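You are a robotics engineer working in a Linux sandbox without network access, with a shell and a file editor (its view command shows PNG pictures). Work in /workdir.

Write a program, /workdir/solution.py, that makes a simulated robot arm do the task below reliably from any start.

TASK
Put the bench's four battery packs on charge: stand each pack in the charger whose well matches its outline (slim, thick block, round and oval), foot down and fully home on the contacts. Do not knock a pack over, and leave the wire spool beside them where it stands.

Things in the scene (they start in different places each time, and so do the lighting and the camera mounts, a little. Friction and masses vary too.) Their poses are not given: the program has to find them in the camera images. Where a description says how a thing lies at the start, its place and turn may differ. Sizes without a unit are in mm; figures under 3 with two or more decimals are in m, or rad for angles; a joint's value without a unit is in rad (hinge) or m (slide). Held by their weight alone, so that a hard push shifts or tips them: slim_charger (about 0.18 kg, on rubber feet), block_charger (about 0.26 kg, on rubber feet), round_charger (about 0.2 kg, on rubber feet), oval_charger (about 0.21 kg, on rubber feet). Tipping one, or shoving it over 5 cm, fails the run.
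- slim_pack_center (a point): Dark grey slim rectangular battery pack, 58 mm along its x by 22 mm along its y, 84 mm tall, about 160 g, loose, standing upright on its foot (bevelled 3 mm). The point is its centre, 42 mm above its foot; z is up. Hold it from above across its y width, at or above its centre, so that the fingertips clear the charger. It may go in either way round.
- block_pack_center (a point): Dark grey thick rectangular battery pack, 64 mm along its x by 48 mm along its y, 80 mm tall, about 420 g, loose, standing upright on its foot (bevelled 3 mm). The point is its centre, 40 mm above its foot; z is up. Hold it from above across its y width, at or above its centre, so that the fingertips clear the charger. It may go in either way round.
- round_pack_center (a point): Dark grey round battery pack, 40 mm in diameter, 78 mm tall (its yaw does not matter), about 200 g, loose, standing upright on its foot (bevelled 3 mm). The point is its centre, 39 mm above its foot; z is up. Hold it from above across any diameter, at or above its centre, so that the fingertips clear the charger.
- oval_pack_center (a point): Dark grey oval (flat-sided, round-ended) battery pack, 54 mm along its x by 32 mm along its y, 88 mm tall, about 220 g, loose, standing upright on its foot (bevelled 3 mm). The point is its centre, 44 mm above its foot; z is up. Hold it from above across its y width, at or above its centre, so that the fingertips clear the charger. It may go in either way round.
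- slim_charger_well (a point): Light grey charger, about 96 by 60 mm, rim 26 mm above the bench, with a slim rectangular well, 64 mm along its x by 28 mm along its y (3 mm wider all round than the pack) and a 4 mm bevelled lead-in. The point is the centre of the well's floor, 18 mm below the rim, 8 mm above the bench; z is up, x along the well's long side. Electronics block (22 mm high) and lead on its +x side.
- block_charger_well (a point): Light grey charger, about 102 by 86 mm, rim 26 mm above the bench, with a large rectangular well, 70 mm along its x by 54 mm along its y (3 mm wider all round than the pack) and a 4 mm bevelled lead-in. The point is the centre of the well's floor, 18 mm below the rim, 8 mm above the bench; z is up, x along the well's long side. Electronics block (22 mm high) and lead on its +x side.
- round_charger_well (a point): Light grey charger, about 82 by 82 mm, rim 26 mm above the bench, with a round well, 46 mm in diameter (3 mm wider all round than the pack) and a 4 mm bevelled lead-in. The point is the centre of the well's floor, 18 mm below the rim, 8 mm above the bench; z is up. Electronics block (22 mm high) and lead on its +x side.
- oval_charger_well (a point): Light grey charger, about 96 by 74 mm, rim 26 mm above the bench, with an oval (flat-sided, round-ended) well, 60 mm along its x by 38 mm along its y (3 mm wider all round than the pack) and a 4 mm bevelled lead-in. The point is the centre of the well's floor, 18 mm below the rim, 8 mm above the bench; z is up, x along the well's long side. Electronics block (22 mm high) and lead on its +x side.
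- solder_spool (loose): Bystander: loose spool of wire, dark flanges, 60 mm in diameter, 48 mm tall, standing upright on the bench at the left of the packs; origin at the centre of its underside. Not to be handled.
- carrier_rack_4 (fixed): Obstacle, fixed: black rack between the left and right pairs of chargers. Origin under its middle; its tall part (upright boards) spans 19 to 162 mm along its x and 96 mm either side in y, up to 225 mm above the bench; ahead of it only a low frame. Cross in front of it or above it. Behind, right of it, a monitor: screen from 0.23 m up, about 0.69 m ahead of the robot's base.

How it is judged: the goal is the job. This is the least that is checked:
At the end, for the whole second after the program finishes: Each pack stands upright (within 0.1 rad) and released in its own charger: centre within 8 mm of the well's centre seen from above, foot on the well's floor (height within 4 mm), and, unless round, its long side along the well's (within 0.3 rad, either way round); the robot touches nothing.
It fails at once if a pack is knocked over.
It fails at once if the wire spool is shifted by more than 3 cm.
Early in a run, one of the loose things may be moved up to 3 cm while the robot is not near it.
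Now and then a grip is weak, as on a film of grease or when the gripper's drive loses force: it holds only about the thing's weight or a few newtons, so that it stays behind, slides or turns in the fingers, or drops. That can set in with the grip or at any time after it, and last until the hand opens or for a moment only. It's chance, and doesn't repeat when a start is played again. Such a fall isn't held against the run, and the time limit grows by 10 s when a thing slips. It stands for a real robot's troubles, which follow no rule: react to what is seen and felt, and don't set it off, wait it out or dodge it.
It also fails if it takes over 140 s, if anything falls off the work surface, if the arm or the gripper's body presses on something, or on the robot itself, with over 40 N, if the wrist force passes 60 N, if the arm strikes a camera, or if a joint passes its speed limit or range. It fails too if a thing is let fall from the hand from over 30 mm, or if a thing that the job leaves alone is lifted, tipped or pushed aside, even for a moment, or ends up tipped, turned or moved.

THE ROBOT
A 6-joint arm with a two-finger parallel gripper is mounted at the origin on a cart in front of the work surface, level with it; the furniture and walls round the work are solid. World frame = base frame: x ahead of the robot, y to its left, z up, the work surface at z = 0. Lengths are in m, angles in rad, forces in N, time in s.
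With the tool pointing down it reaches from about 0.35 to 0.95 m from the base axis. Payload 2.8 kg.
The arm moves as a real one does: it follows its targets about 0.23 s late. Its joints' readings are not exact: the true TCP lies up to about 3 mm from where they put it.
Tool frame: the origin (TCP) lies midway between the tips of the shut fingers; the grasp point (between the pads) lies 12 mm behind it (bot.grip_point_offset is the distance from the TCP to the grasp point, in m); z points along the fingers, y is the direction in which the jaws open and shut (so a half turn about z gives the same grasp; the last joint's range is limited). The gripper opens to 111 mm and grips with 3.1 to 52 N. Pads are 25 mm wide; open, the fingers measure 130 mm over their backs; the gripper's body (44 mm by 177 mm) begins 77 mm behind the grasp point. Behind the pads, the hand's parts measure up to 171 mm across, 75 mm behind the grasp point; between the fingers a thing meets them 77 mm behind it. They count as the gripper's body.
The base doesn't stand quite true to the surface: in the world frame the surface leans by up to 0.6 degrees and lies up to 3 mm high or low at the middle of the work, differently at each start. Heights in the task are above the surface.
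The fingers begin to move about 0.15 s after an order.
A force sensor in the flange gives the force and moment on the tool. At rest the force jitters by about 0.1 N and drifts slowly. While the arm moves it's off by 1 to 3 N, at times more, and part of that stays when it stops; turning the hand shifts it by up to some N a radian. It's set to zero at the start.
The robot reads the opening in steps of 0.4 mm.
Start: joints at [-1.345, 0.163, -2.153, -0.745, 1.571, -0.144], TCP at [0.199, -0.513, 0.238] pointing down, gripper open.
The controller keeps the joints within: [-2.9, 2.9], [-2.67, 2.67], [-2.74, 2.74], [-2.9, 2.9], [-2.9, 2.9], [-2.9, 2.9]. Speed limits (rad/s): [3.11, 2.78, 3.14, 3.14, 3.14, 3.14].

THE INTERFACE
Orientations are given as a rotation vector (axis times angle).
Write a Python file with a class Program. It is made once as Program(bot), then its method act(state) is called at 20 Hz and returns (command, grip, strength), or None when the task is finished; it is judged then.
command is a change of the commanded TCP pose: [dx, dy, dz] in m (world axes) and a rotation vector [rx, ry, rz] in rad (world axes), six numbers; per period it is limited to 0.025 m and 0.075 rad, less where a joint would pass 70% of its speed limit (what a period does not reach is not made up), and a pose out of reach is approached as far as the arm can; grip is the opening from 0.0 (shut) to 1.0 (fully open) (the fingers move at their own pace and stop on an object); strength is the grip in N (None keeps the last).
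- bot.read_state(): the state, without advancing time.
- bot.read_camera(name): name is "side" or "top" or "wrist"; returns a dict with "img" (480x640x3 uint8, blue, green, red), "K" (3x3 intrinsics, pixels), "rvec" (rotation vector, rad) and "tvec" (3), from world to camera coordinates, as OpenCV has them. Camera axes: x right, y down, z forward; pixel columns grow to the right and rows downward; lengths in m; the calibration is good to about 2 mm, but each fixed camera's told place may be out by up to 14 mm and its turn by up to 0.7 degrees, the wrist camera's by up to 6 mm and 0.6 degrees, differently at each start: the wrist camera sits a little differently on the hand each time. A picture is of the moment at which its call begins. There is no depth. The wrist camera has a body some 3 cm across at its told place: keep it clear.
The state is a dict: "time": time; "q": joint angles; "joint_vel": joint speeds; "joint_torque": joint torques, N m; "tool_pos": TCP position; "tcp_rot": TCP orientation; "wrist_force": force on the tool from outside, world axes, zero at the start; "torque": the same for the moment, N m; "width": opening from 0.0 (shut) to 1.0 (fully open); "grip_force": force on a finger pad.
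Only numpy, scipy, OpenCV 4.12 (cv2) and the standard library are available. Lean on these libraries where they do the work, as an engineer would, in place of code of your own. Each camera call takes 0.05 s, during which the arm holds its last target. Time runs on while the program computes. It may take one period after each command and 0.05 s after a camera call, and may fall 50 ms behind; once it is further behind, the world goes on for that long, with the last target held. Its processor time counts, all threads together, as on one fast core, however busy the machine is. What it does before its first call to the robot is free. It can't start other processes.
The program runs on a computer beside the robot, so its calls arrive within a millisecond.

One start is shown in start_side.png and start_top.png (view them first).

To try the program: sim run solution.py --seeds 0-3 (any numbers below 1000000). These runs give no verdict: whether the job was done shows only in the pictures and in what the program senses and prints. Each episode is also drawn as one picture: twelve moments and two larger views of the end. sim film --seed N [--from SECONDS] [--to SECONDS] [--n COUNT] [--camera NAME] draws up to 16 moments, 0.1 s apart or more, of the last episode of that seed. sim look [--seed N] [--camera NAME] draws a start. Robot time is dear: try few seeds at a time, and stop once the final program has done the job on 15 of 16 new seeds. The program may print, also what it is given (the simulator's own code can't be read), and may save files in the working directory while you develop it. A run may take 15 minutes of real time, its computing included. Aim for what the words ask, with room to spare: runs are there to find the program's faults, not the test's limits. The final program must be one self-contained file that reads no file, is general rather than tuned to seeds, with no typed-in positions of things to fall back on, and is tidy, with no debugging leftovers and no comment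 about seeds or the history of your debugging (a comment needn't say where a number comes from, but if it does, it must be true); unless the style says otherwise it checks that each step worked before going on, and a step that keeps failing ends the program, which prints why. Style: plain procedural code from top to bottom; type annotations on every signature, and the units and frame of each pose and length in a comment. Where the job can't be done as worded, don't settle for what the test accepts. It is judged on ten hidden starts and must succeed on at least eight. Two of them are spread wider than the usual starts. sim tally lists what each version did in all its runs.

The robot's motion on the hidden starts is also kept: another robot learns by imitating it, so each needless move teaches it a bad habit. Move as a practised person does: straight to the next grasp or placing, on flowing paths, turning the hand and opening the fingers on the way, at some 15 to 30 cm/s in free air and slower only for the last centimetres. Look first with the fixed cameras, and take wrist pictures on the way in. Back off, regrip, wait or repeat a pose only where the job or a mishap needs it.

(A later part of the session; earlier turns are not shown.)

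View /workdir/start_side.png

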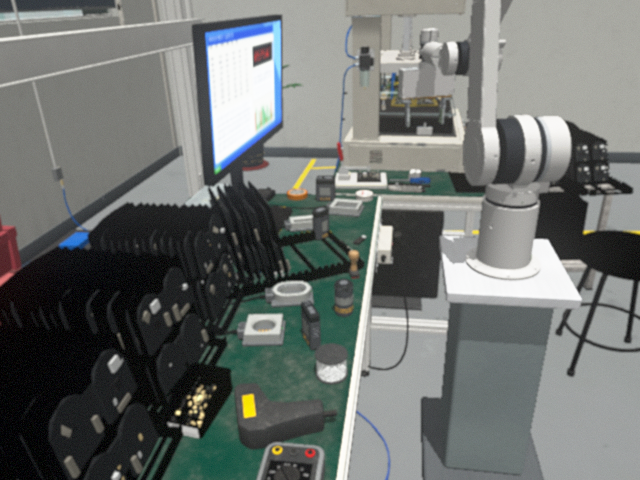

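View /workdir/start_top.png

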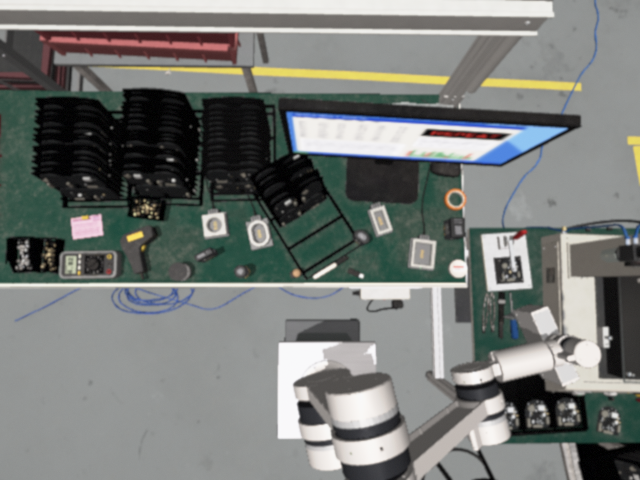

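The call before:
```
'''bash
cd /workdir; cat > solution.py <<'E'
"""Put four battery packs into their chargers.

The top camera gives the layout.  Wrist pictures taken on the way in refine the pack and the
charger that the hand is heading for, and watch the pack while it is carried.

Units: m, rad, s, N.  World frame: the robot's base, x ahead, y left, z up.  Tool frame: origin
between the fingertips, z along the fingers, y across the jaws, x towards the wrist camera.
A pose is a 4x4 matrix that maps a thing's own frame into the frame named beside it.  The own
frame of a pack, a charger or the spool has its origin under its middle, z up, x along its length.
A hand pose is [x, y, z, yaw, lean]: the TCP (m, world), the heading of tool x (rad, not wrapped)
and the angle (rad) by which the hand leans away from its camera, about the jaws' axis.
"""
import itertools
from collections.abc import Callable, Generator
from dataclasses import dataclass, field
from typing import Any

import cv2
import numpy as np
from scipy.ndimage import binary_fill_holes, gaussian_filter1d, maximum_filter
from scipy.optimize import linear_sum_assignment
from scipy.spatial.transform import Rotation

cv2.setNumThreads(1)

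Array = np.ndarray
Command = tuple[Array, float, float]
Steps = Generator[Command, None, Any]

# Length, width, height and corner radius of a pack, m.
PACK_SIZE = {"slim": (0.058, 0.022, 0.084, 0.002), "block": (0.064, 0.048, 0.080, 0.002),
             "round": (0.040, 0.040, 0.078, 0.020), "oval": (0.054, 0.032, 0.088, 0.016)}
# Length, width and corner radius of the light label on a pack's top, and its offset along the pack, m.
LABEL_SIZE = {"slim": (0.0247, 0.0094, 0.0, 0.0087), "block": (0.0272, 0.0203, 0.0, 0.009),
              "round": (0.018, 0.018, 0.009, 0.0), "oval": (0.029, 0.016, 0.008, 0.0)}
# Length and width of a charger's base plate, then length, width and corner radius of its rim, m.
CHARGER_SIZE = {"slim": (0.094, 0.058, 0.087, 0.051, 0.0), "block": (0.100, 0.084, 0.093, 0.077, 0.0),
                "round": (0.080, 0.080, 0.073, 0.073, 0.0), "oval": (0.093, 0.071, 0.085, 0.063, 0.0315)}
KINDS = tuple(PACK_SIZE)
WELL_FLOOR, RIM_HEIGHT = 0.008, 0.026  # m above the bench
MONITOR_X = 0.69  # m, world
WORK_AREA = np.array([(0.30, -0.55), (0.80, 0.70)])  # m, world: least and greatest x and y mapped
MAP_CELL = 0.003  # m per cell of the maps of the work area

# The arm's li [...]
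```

```text
0 1.91 own [0.71 0.88 0.89 0.83 0.81] margin [0.15 0.41 0.24 0.17 0.44] rank 10/15 own [0.91 0.86 0.93 0.86] margin [0.5  0.46 0.51 0.49] rank 4/10
1 2.0 own [0.9  0.88 0.92 0.75 0.76] margin [0.31 0.34 0.23 0.12 0.41] rank 8/15 own [0.79 0.76 0.96 0.96] margin [0.38 0.37 0.53 0.56] rank 4/10
2 1.97 own [0.8  0.84 0.91 0.89 0.78] margin [0.24 0.36 0.32 0.25 0.39] rank 11/15 own [0.99 0.95 0.99 1.01] margin [0.57 0.5  0.57 0.56] rank 5/10
3 1.91 own [0.81 0.85 0.88 0.96 0.75] margin [0.25 0.38 0.22 0.38 0.42] rank 9/15 own [0.86 0.7  0.89 0.93] margin [0.43 0.3  0.49 0.49] rank 9/10
4 1.99 own [0.84 0.81 0.85 0.89 0.79] margin [0.29 0.39 0.17 0.25 0.46] rank 5/15 own [0.88 0.94 0.9  0.95] margin [0.44 0.53 0.5  0.51] rank 4/10
5 2.0 own [0.83 0.83 0.89 0.87 0.69] margin [0.13 0.27 0.18 0.27 0.3 ] rank 7/15 own [0.8  0.91 1.03 0.92] margin [0.36 0.5  0.65 0.49] rank 5/10
6 1.9 own [0.79 0.84 0.87 0.86 0.7 ] margin [0.26 0.37 0.23 0.26 0.38] rank 8/15 own [0.83 0.97 0.85 0.95] margin [0.44 0.56 0.48 0.54] rank 4/10
7 1.9 own [0.8  0.87 0.9  0.9  0.73] margin [0.22 0.42 0.19 0.29 0.35] rank 8/15 own [0.93 1.   1.11 0.97] margin [0.51 0.53 0.68 0.49] rank 6/10
8 2.09 own [0.82 0.76 0.9  0.91 0.74] margin [0.28 0.32 0.21 0.29 0.4 ] rank 9/15 own [0.91 0.93 0.89 0.88] margin [0.55 0.53 0.52 0.45] rank 5/10
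9 1.98 own [0.81 0.85 0.92 0.82 0.67] margin [0.19 0.31 0.18 0.22 0.3 ] rank 8/15 own [0.89 0.9  0.95 0.84] margin [0.42 0.41 0.53 0.34] rank 4/10
10 1.9 own [0.83 0.77 0.91 0.93 0.71] margin [0.29 0.2  0.25 0.31 0.36] rank 9/15 own [0.9  0.76 0.88 0.95] margin [0.52 0.4  0.52 0.52] rank 5/10
11 1.88 own [0.9  0.76 0.9  0.97 0.77] margin [0.35 0.01 0.14 0.29 0.32] rank 8/15 own [0.96 0.8  1.1  1.03] margin [0.55 0.4  0.73 0.63] rank 4/10
seed 0: stopped at 63.62 s: the force at the wrist passed 60 N (63.62 s, 0.45 s of it while the program computed)
  peaks (forces smoothed over 0.04 s; joint_speed as a share of its limit): {'wrist_N': 60.71, 'joint_speed': 0.47}
  printed:
    LOG 1879
    round [ 0.411 -0.337  0.041 -0.677  0.   ] [ 0.54   0.452  0.049 -0.154  0.   ] 1.18
        waited 0.00
      gripped 3.15 w39.1 f45.3 [ 1.  -0.4  2.2] z 0.001
        waited 0.40
      touch 8.65 [ 1.4  0.3 -2.4] [-13.6  -9.7  14.1] slide 0.5
      seated? [ 0.2 -0.7 -1.2] 1.0 1.0
    slim [0.46  0.158 0.045 0.524 0.15 ] [ 0.574  0.309  0.053 -0.262  0.15 ] 0.78
        waited 0.00
      gripped 12.40 w22.0 f45.0 [0.4 0.1 2. ] z 0.0042
        waited 0.30
      touch 15.55 [ 0.5  0.1 -1.4] [-12.3  -4.8   7.3] slide 0.9
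      seated? [ 0.8  0.4 -1. ] 0.99 1.0
    block [ 0.384  0.331  0.048 -0.     0.   ] [ 0.424 -0.236  0.056 -0.     0.   ] 0.76
        waited 0.00
      gripped 18.55 w47.9 f44.9 [ 0.8 -0.   2.1] z 0.0073
      touch 23.50 [ 2.8 -2.6 10.5] [-5.5  1.3 20.3] slide 9.4
        waited 1.20
    block pack: blocked at its charger, trying again
      touch 25.05 [ 7.8 -2.5 16.9] [-4.1 -2.2 21.5] slide 15.6
        waited 0.55
    block pack: blocked at its charger, trying again
      touch 26.75 [ 6.3 -2.2 14.6] [-3.3 -0.2 31.1] slide 21.2
        waited 0.60
    block pack: blocked at its charger, trying again
    block pack: blocked, standing it on the bench for a new grip
      touch 28.80 [-0.9 -4.5  2.8] [-13.3  -3.2  10.9] slide 21.2
        waited 0.00
    block [ 0.534 -0.193  0.049 -0.081  0.   ] [ 0.415 -0.231  0.053 -0.081  0.   ] 0.14
        waited 0.20
      gripped 31.35 w47.9 f45.0 [ 0.8 -0.7  2.2] z 0.0051
      touch 34.65 [-2.  -1.8 18.4] [-4.2 -2.7 22.6] slide 9.8
        waited 1.45
    block pack: blocked at its charger, trying again
      touch 35.70 [13.1 -3.6 13.9] [-0.4  2.5 25.7] slide 17.0
        waited 0.00
    block pack: blocked at its charger, trying again
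      touch 37.45 [ 5.8 -3.1 14.3] [-1.3  1.9 31.5] slide 20.6
        waited 0.70
    block pack: blocked at its charger, trying again
    block pack: blocked, standing it on the bench for a new grip
      touch 39.45 [-4.   5.   0.7] [-12.3  -3.3   9.9] slide 20.6
        waited 0.00
    block [ 0.513 -0.187  0.047 -0.106  0.   ] [ 0.385 -0.226  0.053 -0.106  0.   ] 0.22
        waited 0.00
      gripped 41.00 w47.9 f44.9 [-0.9 -1.8 -0.9] z 0.0051
      touch 44.15 [-5.   2.2 16.9] [-6.1 -0.4 28.2] slide 15.9
        waited 1.10
    block pack: blocked at its charger, trying again
      touch 46.05 [-0.8 -4.2 15.2] [-4.6  0.5 22.1] slide 15.9
        waited 0.80
    block pack: blocked at its charger, trying again
      touch 47.75 [ 1.8 -1.4 15. ] [-8.8  2.6 29.7] slide 30.5
        waited 0.60
    block pack: blocked at its charger, trying again
    block pack: blocked, standing it on the bench for a new grip
      touch 49.90 [2.6 1.  4.8] [-18.4   1.   36.3] slide 30.5
        waited 0.00
    block [ 0.518 -0.187  0.047 -0.131  0.   ] [ 0.364 -0.219  0.053 -0.13   0.   ] 0.18
        waited 0.10
      gripped 52.45 w47.9 f45.0 [ 0.8 -0.6  2. ] z 0.0049
        waited 0.00
    block pack: held up, standing it on the bench for a new grip
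        waited 0.00
      touch 59.50 [ 1.9 -2.6 -0.1] [-13.3  -4.1  17.1] slide 13.4
    block [ 0.502 -0.187  0.047 -0.123  0.   ] [ 0.351 -0.215  0.053 -0.122  0.   ] 0.16
        waited 0.00
      gripped 60.40 w47.9 f45.0 [-0.2  1.   1.3] z 0.0049
      touch 63.55 [-4.7 -0.1  9.8] [-8.6  9.9 55.9] slide 22.9
        waited 0.95
    block pack: blocked at its charger, trying again
seed 1: stopped at 17.77 s: the force at the wrist passed 60 N (17.77 s, 0.42 s of it while the program computed)
  peaks (forces smoothed over 0.04 s; joint_speed as a share of its limit): {'wrist_N': 60.3, 'joint_speed': 0.39}
  printed:
    LOG 1880
    oval [ 0.477 -0.397  0.046 -0.524  0.   ] [ 0.496 -0.292  0.054  0.262  0.   ] 0.62
        waited 0.00
      gripped 3.32 w31.9 f45.0 [ 0.9 -0.7  2.1] z 0.0029
        waited 0.00
      touch 5.62 [ 0.8 -1.2 -1.3] [-5.  13.9 21.4] slide 0.7
      seated? [ 2.  -0.6 -0.4] 1.0 0.82
    block [ 0.413 -0.236  0.045  1.047  0.   ] [ 0.544 -0.129  0.053  0.262  0.   ] 0.5
        waited 0.00
      gripped 8.57 w47.9 f45.0 [ 1.  -0.3  2.2] z 0.0031
      touch 11.22 [ 0.9 -0.8  1. ] [-8.2 13.8 21.3] slide 0.7
        waited 0.00
      seated? [ 0.8 -0.4  0.5] 1.0 1.0
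    round [0.391 0.207 0.044 0.162 0.   ] [0.535 0.299 0.052 0.162 0.   ] 0.54
        waited 0.00
      gripped 14.87 w39.1 f45.3 [ 0.6 -0.3  2.5] z 0.0009
      touch 17.67 [ 1.9  0.4 10. ] [-10.8   3.4  33.7] slide 7.2
        waited 0.55
    round pack: blocked at its charger, trying again
seed 0 drawn, picture: /workdir/pics/film_22_0.png
seed 1 drawn, picture: /workdir/pics/film_22_1.png
2 run
```

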